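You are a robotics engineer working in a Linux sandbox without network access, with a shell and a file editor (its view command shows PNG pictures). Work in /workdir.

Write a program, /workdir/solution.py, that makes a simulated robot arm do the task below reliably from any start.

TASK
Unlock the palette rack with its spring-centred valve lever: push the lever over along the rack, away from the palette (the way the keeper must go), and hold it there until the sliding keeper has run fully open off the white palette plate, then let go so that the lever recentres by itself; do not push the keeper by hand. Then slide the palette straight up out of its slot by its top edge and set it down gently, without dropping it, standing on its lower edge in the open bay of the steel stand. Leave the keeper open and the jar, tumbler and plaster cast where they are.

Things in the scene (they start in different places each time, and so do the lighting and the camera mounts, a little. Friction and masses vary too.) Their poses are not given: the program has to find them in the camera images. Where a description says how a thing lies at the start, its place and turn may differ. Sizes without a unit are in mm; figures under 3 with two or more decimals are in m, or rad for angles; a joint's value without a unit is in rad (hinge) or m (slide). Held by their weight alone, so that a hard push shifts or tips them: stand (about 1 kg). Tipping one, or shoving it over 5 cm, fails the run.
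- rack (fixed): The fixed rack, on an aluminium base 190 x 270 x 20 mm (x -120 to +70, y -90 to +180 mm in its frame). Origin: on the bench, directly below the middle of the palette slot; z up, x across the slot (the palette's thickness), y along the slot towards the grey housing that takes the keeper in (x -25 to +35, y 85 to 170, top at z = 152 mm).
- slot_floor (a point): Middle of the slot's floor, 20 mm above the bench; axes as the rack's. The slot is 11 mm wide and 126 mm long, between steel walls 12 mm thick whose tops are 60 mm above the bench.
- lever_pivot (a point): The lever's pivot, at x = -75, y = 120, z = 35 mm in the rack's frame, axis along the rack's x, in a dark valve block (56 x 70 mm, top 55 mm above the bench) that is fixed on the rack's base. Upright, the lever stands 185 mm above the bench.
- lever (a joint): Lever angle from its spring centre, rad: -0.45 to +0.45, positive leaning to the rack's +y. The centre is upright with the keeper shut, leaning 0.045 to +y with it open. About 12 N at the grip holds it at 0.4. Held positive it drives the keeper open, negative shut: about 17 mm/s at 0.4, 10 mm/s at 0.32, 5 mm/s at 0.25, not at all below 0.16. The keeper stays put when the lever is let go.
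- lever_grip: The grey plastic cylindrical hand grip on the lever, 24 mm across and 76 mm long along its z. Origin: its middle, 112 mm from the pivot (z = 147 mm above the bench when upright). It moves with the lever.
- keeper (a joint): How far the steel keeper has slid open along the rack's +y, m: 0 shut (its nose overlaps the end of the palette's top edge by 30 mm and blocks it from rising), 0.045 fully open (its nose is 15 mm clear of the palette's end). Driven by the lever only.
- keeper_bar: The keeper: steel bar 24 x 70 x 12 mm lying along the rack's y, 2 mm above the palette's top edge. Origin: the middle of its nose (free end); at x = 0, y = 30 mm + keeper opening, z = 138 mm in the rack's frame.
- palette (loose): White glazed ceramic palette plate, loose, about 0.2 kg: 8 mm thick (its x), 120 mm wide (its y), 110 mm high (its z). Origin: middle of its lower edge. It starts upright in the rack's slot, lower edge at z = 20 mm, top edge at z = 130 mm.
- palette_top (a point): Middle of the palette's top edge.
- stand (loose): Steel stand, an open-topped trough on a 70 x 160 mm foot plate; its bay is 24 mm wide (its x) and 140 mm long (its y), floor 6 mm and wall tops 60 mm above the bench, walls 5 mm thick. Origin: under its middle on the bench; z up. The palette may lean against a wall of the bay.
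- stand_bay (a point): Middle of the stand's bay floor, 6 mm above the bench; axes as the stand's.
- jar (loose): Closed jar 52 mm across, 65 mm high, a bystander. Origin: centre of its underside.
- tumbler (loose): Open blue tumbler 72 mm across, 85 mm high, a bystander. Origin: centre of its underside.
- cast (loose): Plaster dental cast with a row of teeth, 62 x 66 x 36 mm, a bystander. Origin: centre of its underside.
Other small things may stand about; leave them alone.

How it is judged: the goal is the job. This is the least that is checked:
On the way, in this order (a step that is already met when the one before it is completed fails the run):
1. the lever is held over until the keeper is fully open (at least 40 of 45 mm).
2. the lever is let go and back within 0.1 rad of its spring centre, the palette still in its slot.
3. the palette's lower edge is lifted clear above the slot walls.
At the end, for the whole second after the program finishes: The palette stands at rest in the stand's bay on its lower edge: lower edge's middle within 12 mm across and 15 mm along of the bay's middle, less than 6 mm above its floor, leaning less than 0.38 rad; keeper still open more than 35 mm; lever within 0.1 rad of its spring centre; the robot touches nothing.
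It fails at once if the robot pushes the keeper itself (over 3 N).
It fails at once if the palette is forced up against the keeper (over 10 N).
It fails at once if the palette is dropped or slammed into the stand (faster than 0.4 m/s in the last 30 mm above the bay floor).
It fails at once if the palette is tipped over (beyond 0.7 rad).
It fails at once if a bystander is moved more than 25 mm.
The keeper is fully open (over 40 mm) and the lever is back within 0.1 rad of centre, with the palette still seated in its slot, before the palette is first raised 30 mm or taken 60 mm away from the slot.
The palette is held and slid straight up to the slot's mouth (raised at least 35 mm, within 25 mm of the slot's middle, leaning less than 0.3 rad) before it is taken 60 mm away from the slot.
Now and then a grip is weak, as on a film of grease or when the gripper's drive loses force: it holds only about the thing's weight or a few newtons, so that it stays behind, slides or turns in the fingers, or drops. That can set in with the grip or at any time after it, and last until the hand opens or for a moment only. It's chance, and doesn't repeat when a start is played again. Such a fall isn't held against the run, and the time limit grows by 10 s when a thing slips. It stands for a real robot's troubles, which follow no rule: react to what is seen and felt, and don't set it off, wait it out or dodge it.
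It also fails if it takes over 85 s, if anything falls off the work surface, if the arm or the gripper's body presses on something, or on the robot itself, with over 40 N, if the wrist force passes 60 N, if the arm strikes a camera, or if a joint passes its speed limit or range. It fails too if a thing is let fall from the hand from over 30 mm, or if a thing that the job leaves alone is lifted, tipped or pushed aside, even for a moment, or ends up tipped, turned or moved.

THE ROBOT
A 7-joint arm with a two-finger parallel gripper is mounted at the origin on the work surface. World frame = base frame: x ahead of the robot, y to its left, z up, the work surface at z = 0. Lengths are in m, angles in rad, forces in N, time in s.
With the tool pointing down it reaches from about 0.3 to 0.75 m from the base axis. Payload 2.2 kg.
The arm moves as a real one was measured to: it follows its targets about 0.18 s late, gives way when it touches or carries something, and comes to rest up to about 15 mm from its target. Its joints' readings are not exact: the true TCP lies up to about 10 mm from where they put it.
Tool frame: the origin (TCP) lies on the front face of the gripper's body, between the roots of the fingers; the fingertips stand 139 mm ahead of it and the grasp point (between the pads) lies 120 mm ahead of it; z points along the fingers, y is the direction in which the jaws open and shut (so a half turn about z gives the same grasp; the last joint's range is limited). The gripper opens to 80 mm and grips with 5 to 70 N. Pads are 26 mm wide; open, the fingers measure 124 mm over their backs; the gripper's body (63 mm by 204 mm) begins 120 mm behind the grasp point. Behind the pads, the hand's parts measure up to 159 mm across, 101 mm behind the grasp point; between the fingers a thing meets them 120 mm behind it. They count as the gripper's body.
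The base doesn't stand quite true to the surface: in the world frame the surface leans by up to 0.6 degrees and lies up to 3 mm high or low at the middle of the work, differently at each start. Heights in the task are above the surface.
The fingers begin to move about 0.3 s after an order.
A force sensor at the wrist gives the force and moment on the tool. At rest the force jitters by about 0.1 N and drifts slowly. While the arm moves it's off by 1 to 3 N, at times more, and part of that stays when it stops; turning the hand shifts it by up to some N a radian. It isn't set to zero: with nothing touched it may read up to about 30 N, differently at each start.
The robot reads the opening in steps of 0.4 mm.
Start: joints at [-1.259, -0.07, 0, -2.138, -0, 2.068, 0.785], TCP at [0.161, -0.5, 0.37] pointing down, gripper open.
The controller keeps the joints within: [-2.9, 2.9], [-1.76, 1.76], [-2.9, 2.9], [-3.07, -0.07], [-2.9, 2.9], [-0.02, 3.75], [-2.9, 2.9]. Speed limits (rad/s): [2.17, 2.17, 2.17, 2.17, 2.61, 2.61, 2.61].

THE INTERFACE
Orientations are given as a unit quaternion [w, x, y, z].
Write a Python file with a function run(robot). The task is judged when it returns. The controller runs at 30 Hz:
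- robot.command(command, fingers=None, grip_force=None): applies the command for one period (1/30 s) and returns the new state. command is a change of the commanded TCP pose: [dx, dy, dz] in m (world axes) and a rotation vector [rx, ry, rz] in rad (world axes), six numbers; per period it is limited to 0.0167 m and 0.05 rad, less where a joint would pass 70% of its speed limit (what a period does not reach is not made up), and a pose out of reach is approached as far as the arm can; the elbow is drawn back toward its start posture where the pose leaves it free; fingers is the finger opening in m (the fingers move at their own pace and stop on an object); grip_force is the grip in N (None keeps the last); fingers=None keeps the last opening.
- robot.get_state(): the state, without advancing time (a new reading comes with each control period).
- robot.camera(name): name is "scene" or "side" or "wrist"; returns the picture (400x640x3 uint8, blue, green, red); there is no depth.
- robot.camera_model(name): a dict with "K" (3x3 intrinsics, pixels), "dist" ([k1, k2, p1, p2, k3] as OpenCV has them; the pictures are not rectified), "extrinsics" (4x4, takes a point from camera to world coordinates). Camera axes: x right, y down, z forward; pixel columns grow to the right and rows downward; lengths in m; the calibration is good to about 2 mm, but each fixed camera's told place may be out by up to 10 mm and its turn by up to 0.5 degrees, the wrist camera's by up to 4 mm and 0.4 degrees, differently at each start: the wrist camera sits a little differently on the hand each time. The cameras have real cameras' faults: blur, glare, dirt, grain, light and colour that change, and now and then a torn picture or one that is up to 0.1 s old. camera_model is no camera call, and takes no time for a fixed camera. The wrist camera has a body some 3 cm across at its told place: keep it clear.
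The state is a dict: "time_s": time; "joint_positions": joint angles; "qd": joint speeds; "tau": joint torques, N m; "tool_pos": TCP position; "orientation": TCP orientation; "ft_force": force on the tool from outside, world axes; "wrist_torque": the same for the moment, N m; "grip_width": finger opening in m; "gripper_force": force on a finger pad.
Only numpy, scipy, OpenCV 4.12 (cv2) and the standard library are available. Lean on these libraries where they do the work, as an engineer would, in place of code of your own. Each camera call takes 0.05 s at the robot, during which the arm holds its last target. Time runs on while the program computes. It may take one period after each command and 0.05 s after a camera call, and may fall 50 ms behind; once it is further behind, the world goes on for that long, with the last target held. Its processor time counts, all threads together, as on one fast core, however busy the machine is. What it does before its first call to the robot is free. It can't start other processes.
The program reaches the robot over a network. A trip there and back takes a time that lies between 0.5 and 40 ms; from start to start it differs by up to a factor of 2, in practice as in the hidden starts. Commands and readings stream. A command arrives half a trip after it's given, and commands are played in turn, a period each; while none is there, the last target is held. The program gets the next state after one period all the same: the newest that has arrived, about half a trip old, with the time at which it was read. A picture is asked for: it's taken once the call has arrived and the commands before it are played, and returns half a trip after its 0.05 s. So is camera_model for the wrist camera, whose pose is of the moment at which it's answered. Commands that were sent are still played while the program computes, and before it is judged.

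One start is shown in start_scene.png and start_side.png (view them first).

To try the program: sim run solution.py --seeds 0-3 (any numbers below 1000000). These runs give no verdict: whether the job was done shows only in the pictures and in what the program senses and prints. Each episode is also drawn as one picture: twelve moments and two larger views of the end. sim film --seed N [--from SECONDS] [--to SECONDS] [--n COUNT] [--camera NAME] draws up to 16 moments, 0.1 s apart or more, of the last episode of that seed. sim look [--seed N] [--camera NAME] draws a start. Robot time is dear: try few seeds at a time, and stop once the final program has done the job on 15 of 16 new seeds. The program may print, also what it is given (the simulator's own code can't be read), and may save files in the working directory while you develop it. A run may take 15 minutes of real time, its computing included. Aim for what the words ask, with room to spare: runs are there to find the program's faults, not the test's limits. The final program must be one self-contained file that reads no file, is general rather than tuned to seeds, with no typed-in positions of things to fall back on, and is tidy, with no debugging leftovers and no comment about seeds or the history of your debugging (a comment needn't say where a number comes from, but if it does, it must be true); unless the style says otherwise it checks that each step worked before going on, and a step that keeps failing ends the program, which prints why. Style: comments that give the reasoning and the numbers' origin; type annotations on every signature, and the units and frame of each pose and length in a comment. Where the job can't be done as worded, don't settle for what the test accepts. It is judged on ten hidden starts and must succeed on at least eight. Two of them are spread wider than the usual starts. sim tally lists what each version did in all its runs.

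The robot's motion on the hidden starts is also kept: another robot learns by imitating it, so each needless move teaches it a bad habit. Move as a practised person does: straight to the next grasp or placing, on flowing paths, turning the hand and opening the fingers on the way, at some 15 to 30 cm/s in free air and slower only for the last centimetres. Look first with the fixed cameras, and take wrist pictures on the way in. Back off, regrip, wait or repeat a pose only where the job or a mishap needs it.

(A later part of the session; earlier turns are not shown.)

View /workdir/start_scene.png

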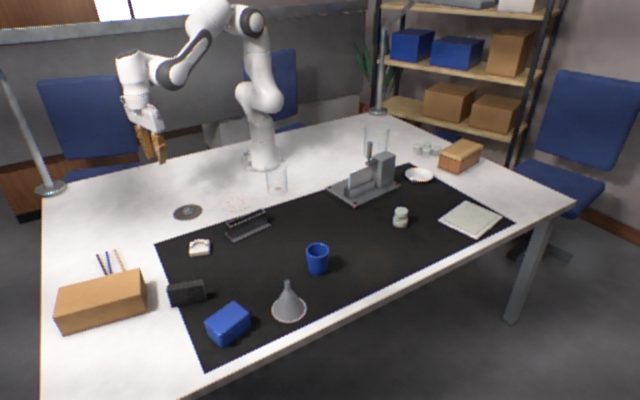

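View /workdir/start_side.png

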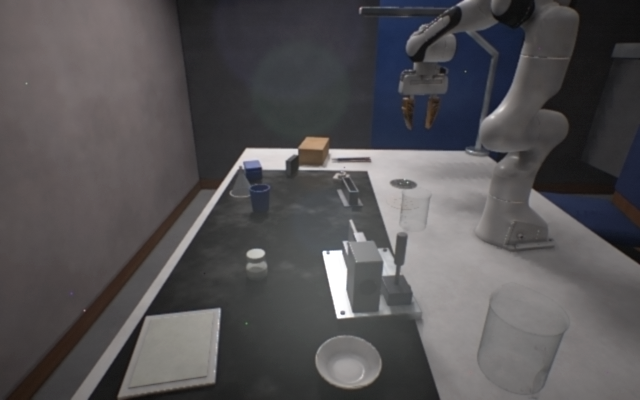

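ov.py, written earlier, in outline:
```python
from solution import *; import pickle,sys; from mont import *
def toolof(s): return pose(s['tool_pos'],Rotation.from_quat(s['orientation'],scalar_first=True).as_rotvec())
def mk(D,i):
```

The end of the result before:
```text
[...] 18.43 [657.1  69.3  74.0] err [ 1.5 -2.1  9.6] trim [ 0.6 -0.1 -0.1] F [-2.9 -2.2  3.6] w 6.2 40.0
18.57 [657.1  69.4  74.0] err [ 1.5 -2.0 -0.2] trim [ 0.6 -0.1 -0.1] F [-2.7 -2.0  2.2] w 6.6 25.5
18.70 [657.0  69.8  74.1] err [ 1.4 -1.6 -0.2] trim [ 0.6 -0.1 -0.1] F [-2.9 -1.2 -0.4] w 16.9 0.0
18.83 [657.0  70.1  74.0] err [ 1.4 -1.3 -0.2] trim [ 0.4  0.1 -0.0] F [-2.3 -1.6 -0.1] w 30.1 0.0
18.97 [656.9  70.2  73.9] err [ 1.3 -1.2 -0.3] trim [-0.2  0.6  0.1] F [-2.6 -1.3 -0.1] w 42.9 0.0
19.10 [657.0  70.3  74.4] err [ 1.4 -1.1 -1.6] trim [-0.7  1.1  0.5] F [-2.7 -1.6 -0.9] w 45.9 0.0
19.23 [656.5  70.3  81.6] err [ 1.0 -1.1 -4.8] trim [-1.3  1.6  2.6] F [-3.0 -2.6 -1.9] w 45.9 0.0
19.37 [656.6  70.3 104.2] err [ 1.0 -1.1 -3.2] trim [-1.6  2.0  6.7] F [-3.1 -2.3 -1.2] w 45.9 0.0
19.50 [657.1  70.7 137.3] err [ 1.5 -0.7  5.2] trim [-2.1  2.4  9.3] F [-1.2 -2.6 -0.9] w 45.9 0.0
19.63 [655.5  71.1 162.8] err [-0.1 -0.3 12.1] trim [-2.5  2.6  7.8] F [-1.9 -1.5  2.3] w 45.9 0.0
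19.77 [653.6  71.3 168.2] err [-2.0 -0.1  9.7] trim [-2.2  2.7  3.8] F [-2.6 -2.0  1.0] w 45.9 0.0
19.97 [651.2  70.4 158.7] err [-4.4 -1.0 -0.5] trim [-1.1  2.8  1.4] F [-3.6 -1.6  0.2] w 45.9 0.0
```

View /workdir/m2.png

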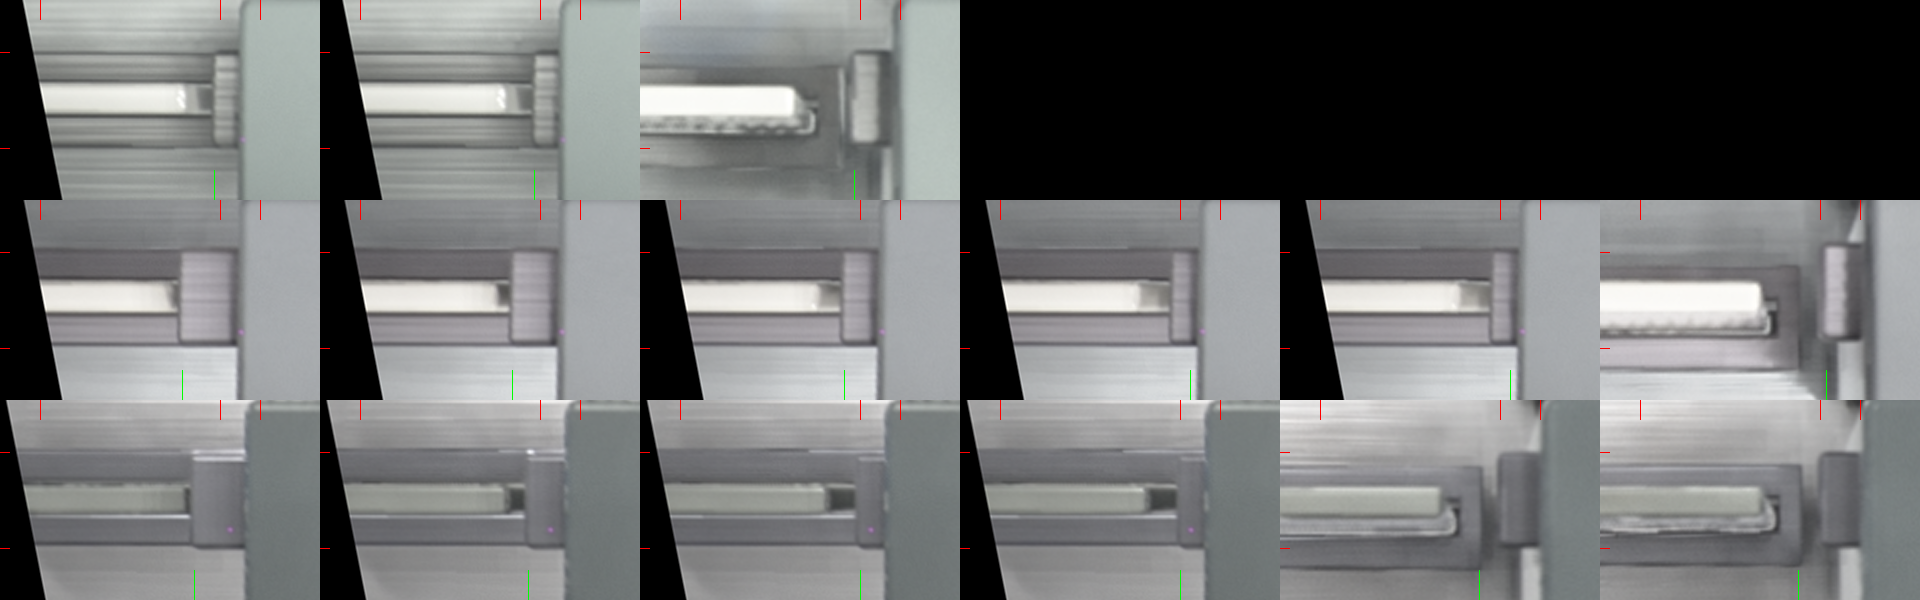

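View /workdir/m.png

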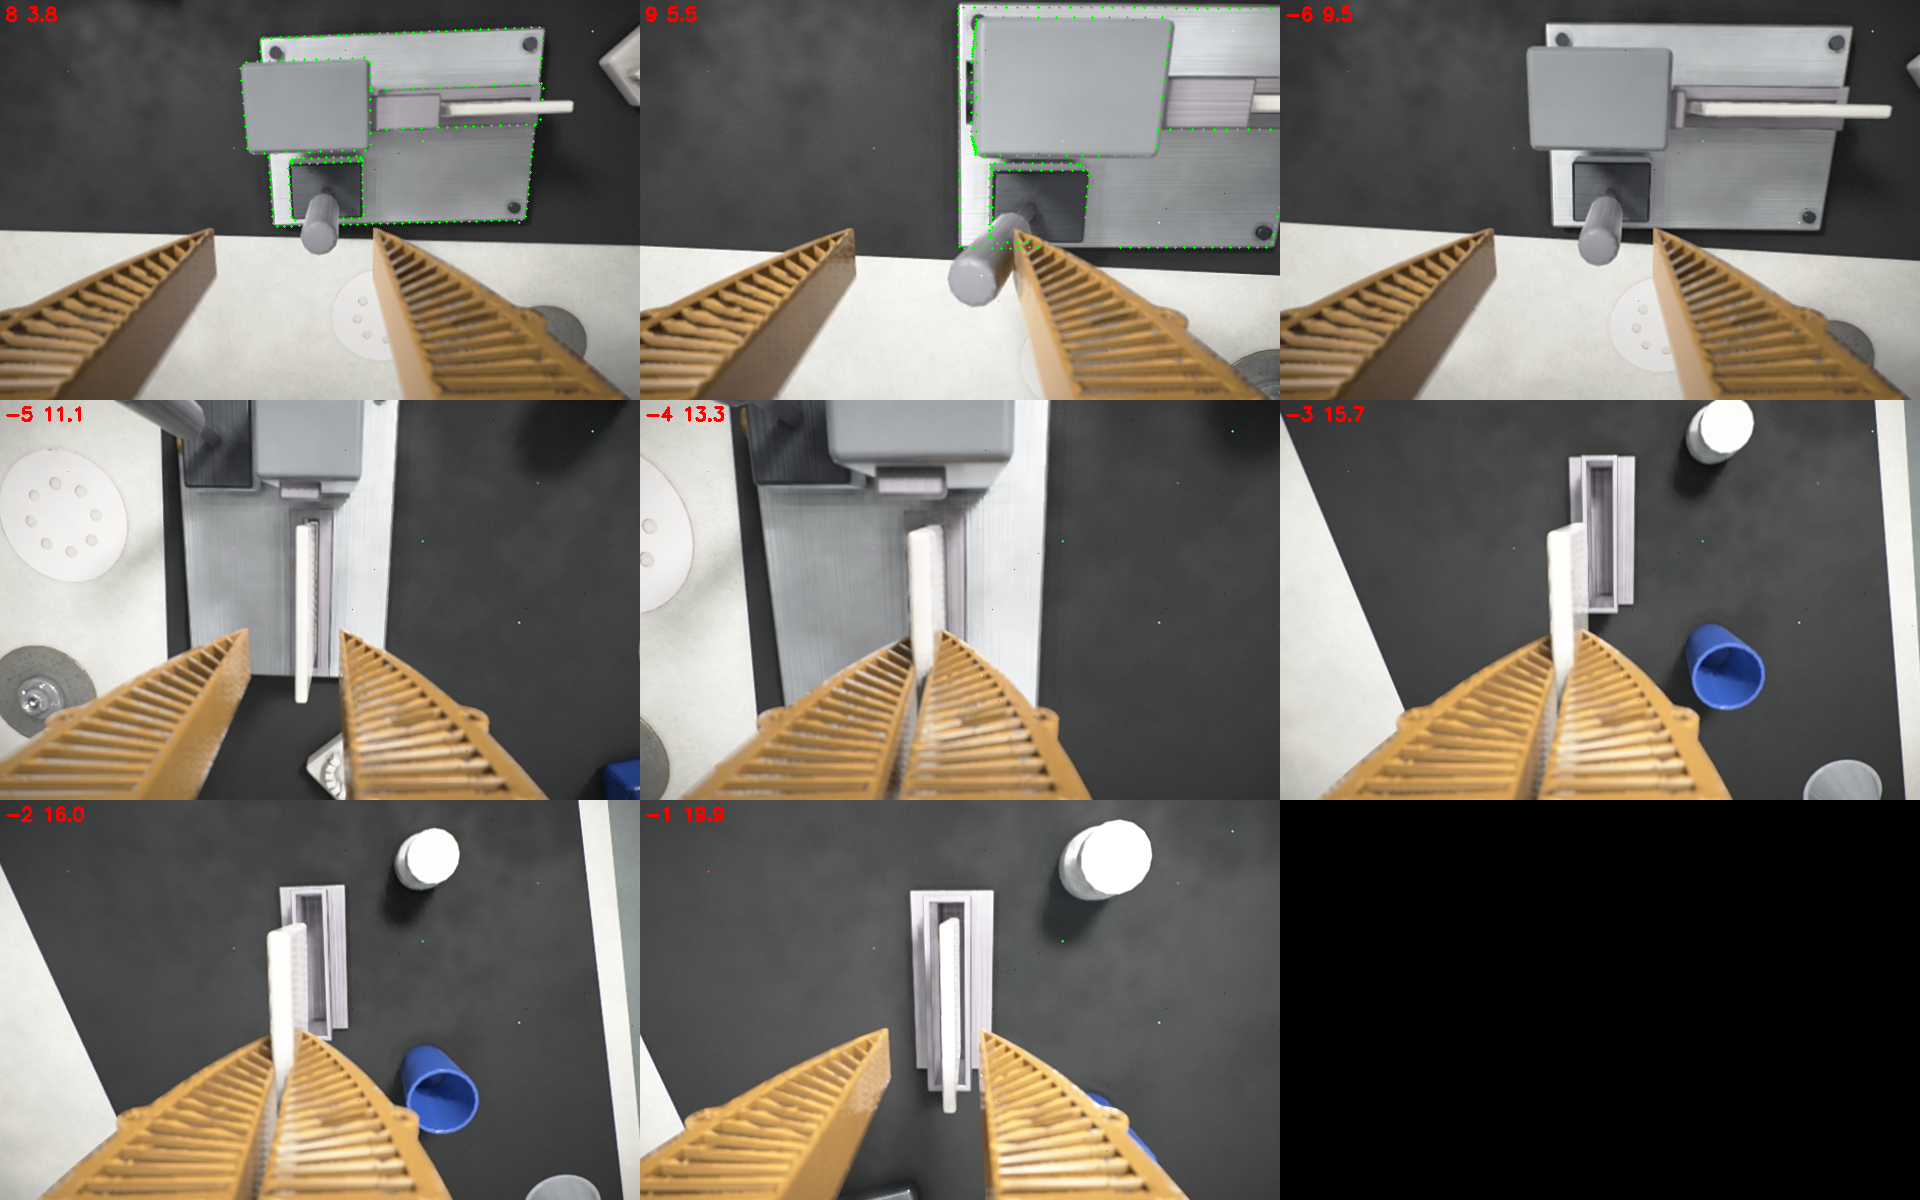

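```bash
cd /workdir; cat > idn.py <<'E'
import pickle,numpy as np
from scipy import signal,optimize
np.set_printoptions(precision=3,suppress=True,linewidth=200)
dt=1/120
def sim(u,p):
    d,w,z,f=p; t=np.arange(len(u))*dt
    ud=np.interp(t-d,t,u)-u[0]
    b,a=signal.bilinear([w*w],[1,2*z*w,w*w],120)
    v=np.gradient(signal.lfilter(b,a,ud))/dt
    s=np.clip(v/0.02,-1,1); 
    return u[0]+signal.lfilter(b,a,ud-f*s)
runs=[]
for s in(0,1,2,3):
    L=pickle.load(open(f'data/r{s}.pkl','rb'))['log']
    t=np.array([l['time_s'] for l in L]);tips=np.array([l['tips'] for l in L]);tg=np.array([l['target'][:3] for l in L]);tr=np.array([l['trim'][:3] for l in L])
    er=np.diff(tr,axis=0,prepend=tr[:1])/0.1
    u=tg+tr+(0.7*er if s>1 else 0)
    T=np.arange(t[0],t[-1],dt); U=u[np.clip(np.searchsorted(t-1/30,T+1e-6)-1,0,None)]; Y=np.array([np.interp(T,t,tips[:,k]) for k in range(3)]).T
    rel=[l['time_s'] for l in L if l['grip_width']<.07][0]
    runs.append((U,Y,T>rel))
for k in range(3):
    def r(p): 
        b,a=signal.butter(1,.3,'high',fs=120)
        return np.concatenate([signal.filtfilt(b,a,sim(U[:,k],p)-Y[:,k])[m] for U,Y,m in runs])
    o=optimize.least_squares(r,[.05,10,.7,.003],x_scale=[.01,1,.1,.001]); print(k,o.x,'lag',o.x[0]+2*o.x[2]/o.x[1],np.std(o.fun)*1000)
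E
python3 idn.py
cat > kq.py <<'E'
from ov import *
np.set_printoptions(precision=2,suppress=True,linewidth=250)
for s in map(int,sys.argv[1:]):
    D=pickle.load(open(f'data/r{s}.pkl','rb'))
    for i,p in enumerate(D['pics']):
        if p['name']!='wrist' or i<7: continue
        E=[e for e in D['ev'] if e['pic']<=i and e['name']=='locate' and e['out'] is not None and np.linalg.norm((e['out']-e['rack'])[:3,3])<.1]
        if not E: continue
        v,T=mk(D,i); rack=E[-1]['out']; eye=apply(np.linalg.inv(rack),v.camera[:3,3])
        if eye[1]<.09 or eye[1]>.25 or abs(eye[0])>.04 or p['s']['grip_width']<.07: continue
        o=np.arange(-.004,.06,.0005); ac=np.linspace(-.01,.01,21)
        px=v.project(apply(rack,grid(ac,.03+o,[.144]))); st=ndimage.map_coordinates(v.grey,px.T[::-1],order=1,mode='nearest').reshape(21,-1)
        g=np.abs(np.median(np.gradient(st,axis=1),axis=0)); pk,_=signal.find_peaks(g,height=.03)
        yh=.085-.008*(eye[1]-.085)/(eye[2]-.152)
        print(s,i,'%.1f'%(yh*1000-30),'n%.3f'%np.median(g),' '.join('%.1f:%.2f'%(o[k]*1000,g[k]) for k in pk))
E
python3 kq.py 0 1 2 3 4
```

```text
0 [   0.096 5009.704  407.653    0.002] lag 0.25873961689745306 1.76230441183323
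1 [ 0.109 11.061  0.519  0.001] lag 0.20262990581067575 1.1652040314260903
2 [0.102 9.937 0.579 0.002] lag 0.2180764670520322 1.2707630259095717
0 8 53.4 n0.007 -1.0:0.15 1.0:0.16 49.0:0.38 52.0:0.28
0 9 50.8 n0.009 32.0:0.25 33.0:0.26 37.5:0.03 39.5:0.04 42.0:0.06 45.0:0.08 47.5:0.16 50.5:0.26
0 10 50.8 n0.009 34.5:0.27 35.5:0.31 39.5:0.05 42.0:0.05 45.0:0.07 48.0:0.21 50.5:0.35
0 11 50.8 n0.007 37.0:0.17 38.5:0.26 40.0:0.03 41.5:0.05 44.5:0.08 47.5:0.16 50.5:0.22
0 12 50.8 n0.007 40.0:0.26 41.5:0.14 45.0:0.08 48.0:0.18 50.5:0.26
0 13 50.8 n0.008 42.0:0.30 45.0:0.08 47.5:0.15 48.5:0.16 50.5:0.28
0 14 50.8 n0.007 42.0:0.28 43.5:0.18 45.0:0.09 47.5:0.15 50.5:0.25
0 15 50.8 n0.008 42.0:0.29 43.5:0.14 45.5:0.09 47.5:0.14 51.0:0.25
0 16 50.8 n0.006 42.0:0.28 43.5:0.09 45.5:0.09 48.0:0.19 50.5:0.28
0 17 52.8 n0.001 41.5:0.08 43.0:0.15 49.5:0.10 51.5:0.18
1 8 54.0 n0.016 2.5:0.13 5.0:0.41 36.0:0.03 39.0:0.05 41.5:0.06 47.0:0.14 50.5:0.10 54.0:0.36
1 9 50.9 n0.011 28.5:0.03 40.5:0.24 42.5:0.03 44.5:0.07 48.0:0.08 50.0:0.10 53.5:0.13
1 10 51.0 n0.010 41.5:0.03 43.0:0.20 47.5:0.08 50.0:0.11 51.5:0.07 53.0:0.15
1 11 50.9 n0.010 33.5:0.04 44.5:0.07 45.5:0.12 47.5:0.08 50.5:0.12 52.0:0.07 53.5:0.14
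1 12 51.0 n0.011 44.5:0.12 46.0:0.13 47.5:0.08 50.5:0.11 52.0:0.07 53.5:0.14
1 13 51.0 n0.011 33.5:0.03 44.0:0.10 45.5:0.15 47.5:0.08 50.0:0.11 51.5:0.07 53.5:0.14
1 14 51.0 n0.009 44.0:0.09 45.5:0.13 47.5:0.08 50.0:0.11 51.5:0.08 53.0:0.15
1 15 51.0 n0.009 44.0:0.09 45.5:0.14 48.0:0.08 50.0:0.11 51.5:0.07 53.0:0.14
1 16 51.0 n0.010 33.0:0.04 42.0:0.04 44.0:0.05 45.5:0.13 47.5:0.08 50.0:0.12 53.5:0.15
1 17 51.0 n0.010 33.5:0.03 44.0:0.08 45.5:0.16 48.0:0.08 50.0:0.11 53.0:0.14
1 18 52.9 n0.013 33.5:0.03 34.5:0.03 43.5:0.10 45.0:0.19 47.0:0.08 49.0:0.10 53.0:0.12 55.0:0.21
2 8 54.1 n0.010 2.0:0.03 3.5:0.04 7.0:0.06 9.5:0.55 40.5:0.05 49.0:0.54 53.0:0.42 54.5:0.50
2 9 50.9 n0.011 12.0:0.25 14.0:0.51 38.0:0.04 40.5:0.05 42.5:0.05 45.5:0.07 48.5:0.50 50.5:0.59
2 10 50.8 n0.013 32.0:0.04 33.5:0.05 35.5:0.08 39.5:0.11 41.5:0.08 43.5:0.69 48.5:0.39 51.0:0.51
2 11 50.8 n0.013 31.5:0.05 33.0:0.05 35.5:0.07 37.0:0.07 40.0:0.12 41.5:0.09 43.5:0.70 48.5:0.40 51.0:0.51
2 12 54.0 n0.021 4.0:0.03 6.0:0.03 8.0:0.04 10.5:0.04 12.0:0.03 31.5:0.03 39.5:0.04 43.5:0.60 49.5:0.53 52.5:0.34 54.5:0.55
3 8 54.3 n0.011 1.0:0.04 5.0:0.05 7.5:0.56 42.5:0.06 50.5:0.65 56.5:0.48
3 9 51.1 n0.011 7.0:0.30 8.5:0.51 38.0:0.04 40.0:0.05 42.5:0.07 47.5:0.53 50.5:0.51
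3 10 50.9 n0.010 33.5:0.28 35.5:0.67 38.0:0.03 40.0:0.05 42.5:0.07 47.5:0.58 50.5:0.47
3 11 50.9 n0.010 36.0:0.06 38.0:0.61 40.5:0.04 42.5:0.07 47.5:0.58 50.5:0.49
3 12 50.9 n0.009 39.5:0.18 41.0:0.57 43.0:0.05 47.5:0.56 50.0:0.47
3 13 50.9 n0.009 41.5:0.13 43.0:0.49 47.5:0.58 50.0:0.47
3 14 50.9 n0.009 41.5:0.13 43.0:0.47 47.5:0.56 50.5:0.48
3 15 53.9 n0.009 30.5:0.05 35.0:0.07 40.5:0.08 45.0:0.58 50.0:0.66 56.0:0.52
4 8 54.0 n0.008 4.5:0.09 6.5:0.23 42.0:0.06 50.0:0.16 54.0:0.11 55.0:0.12
4 9 51.1 n0.011 9.5:0.11 39.0:0.04 41.5:0.05 43.5:0.07 47.0:0.07 49.5:0.10 51.0:0.21 52.5:0.04
4 10 50.9 n0.009 34.5:0.03 36.5:0.09 38.5:0.28 42.0:0.05 43.5:0.06 47.0:0.08 49.5:0.11 51.0:0.14
4 11 50.9 n0.009 42.0:0.16 44.0:0.04 46.5:0.08 49.5:0.11 51.5:0.14
4 12 50.9 n0.009 40.0:0.03 42.5:0.04 43.5:0.05 45.0:0.08 47.0:0.06 49.5:0.12 52.0:0.12
4 13 50.9 n0.009 44.0:0.06 45.0:0.08 47.5:0.05 49.5:0.10 51.0:0.13 52.0:0.12
4 14 54.0 n0.010 33.0:0.04 36.0:0.05 37.0:0.06 41.5:0.07 43.5:0.09 45.5:0.20 50.0:0.18 54.0:0.20
4 18 54.3 n0.017 -3.0:0.03 29.5:0.06 33.0:0.03 35.5:0.04 36.5:0.03 39.0:0.04 40.0:0.06 43.0:0.04 45.0:0.22 51.0:0.18 54.5:0.29
4 19 54.1 n0.010 27.5:0.03 30.0:0.03 35.5:0.04 37.0:0.05 40.5:0.05 45.0:0.14 50.0:0.14 54.0:0.18
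4 20 51.2 n0.007 45.0:0.11 47.5:0.05 50.0:0.10 51.5:0.11 53.0:0.05
4 21 51.2 n0.010 45.0:0.10 47.5:0.05 50.0:0.12 51.5:0.13 53.5:0.04
4 22 51.2 n0.007 45.0:0.11 47.5:0.05 50.0:0.10 51.5:0.12 53.5:0.04
4 23 54.2 n0.011 29.5:0.08 32.5:0.04 35.0:0.05 40.5:0.05 45.0:0.17 50.0:0.17 54.0:0.22
4 27 54.3 n0.016 27.0:0.05 28.0:0.04 29.0:0.03 35.0:0.05 38.5:0.05 40.5:0.04 43.0:0.04 45.0:0.24 50.0:0.14 54.0:0.29 58.0:0.03
4 28 54.1 n0.011 28.0:0.03 29.5:0.03 31.0:0.03 36.0:0.06 37.0:0.06 41.0:0.06 43.5:0.06 45.5:0.20 50.0:0.18 53.5:0.18 56.0:0.09
4 29 51.1 n0.007 43.5:0.10 45.0:0.10 47.0:0.04 50.0:0.11 51.5:0.14
4 30 51.1 n0.008 44.0:0.10 45.0:0.09 47.5:0.05 50.0:0.12 51.5:0.14
4 31 51.1 n0.007 44.0:0.08 45.0:0.09 47.0:0.05 50.0:0.11 51.5:0.13 53.0:0.05
4 32 54.1 n0.010 30.5:0.04 32.5:0.04 38.5:0.04 40.5:0.07 45.0:0.20 50.0:0.18 54.0:0.28 58.0:0.04
```

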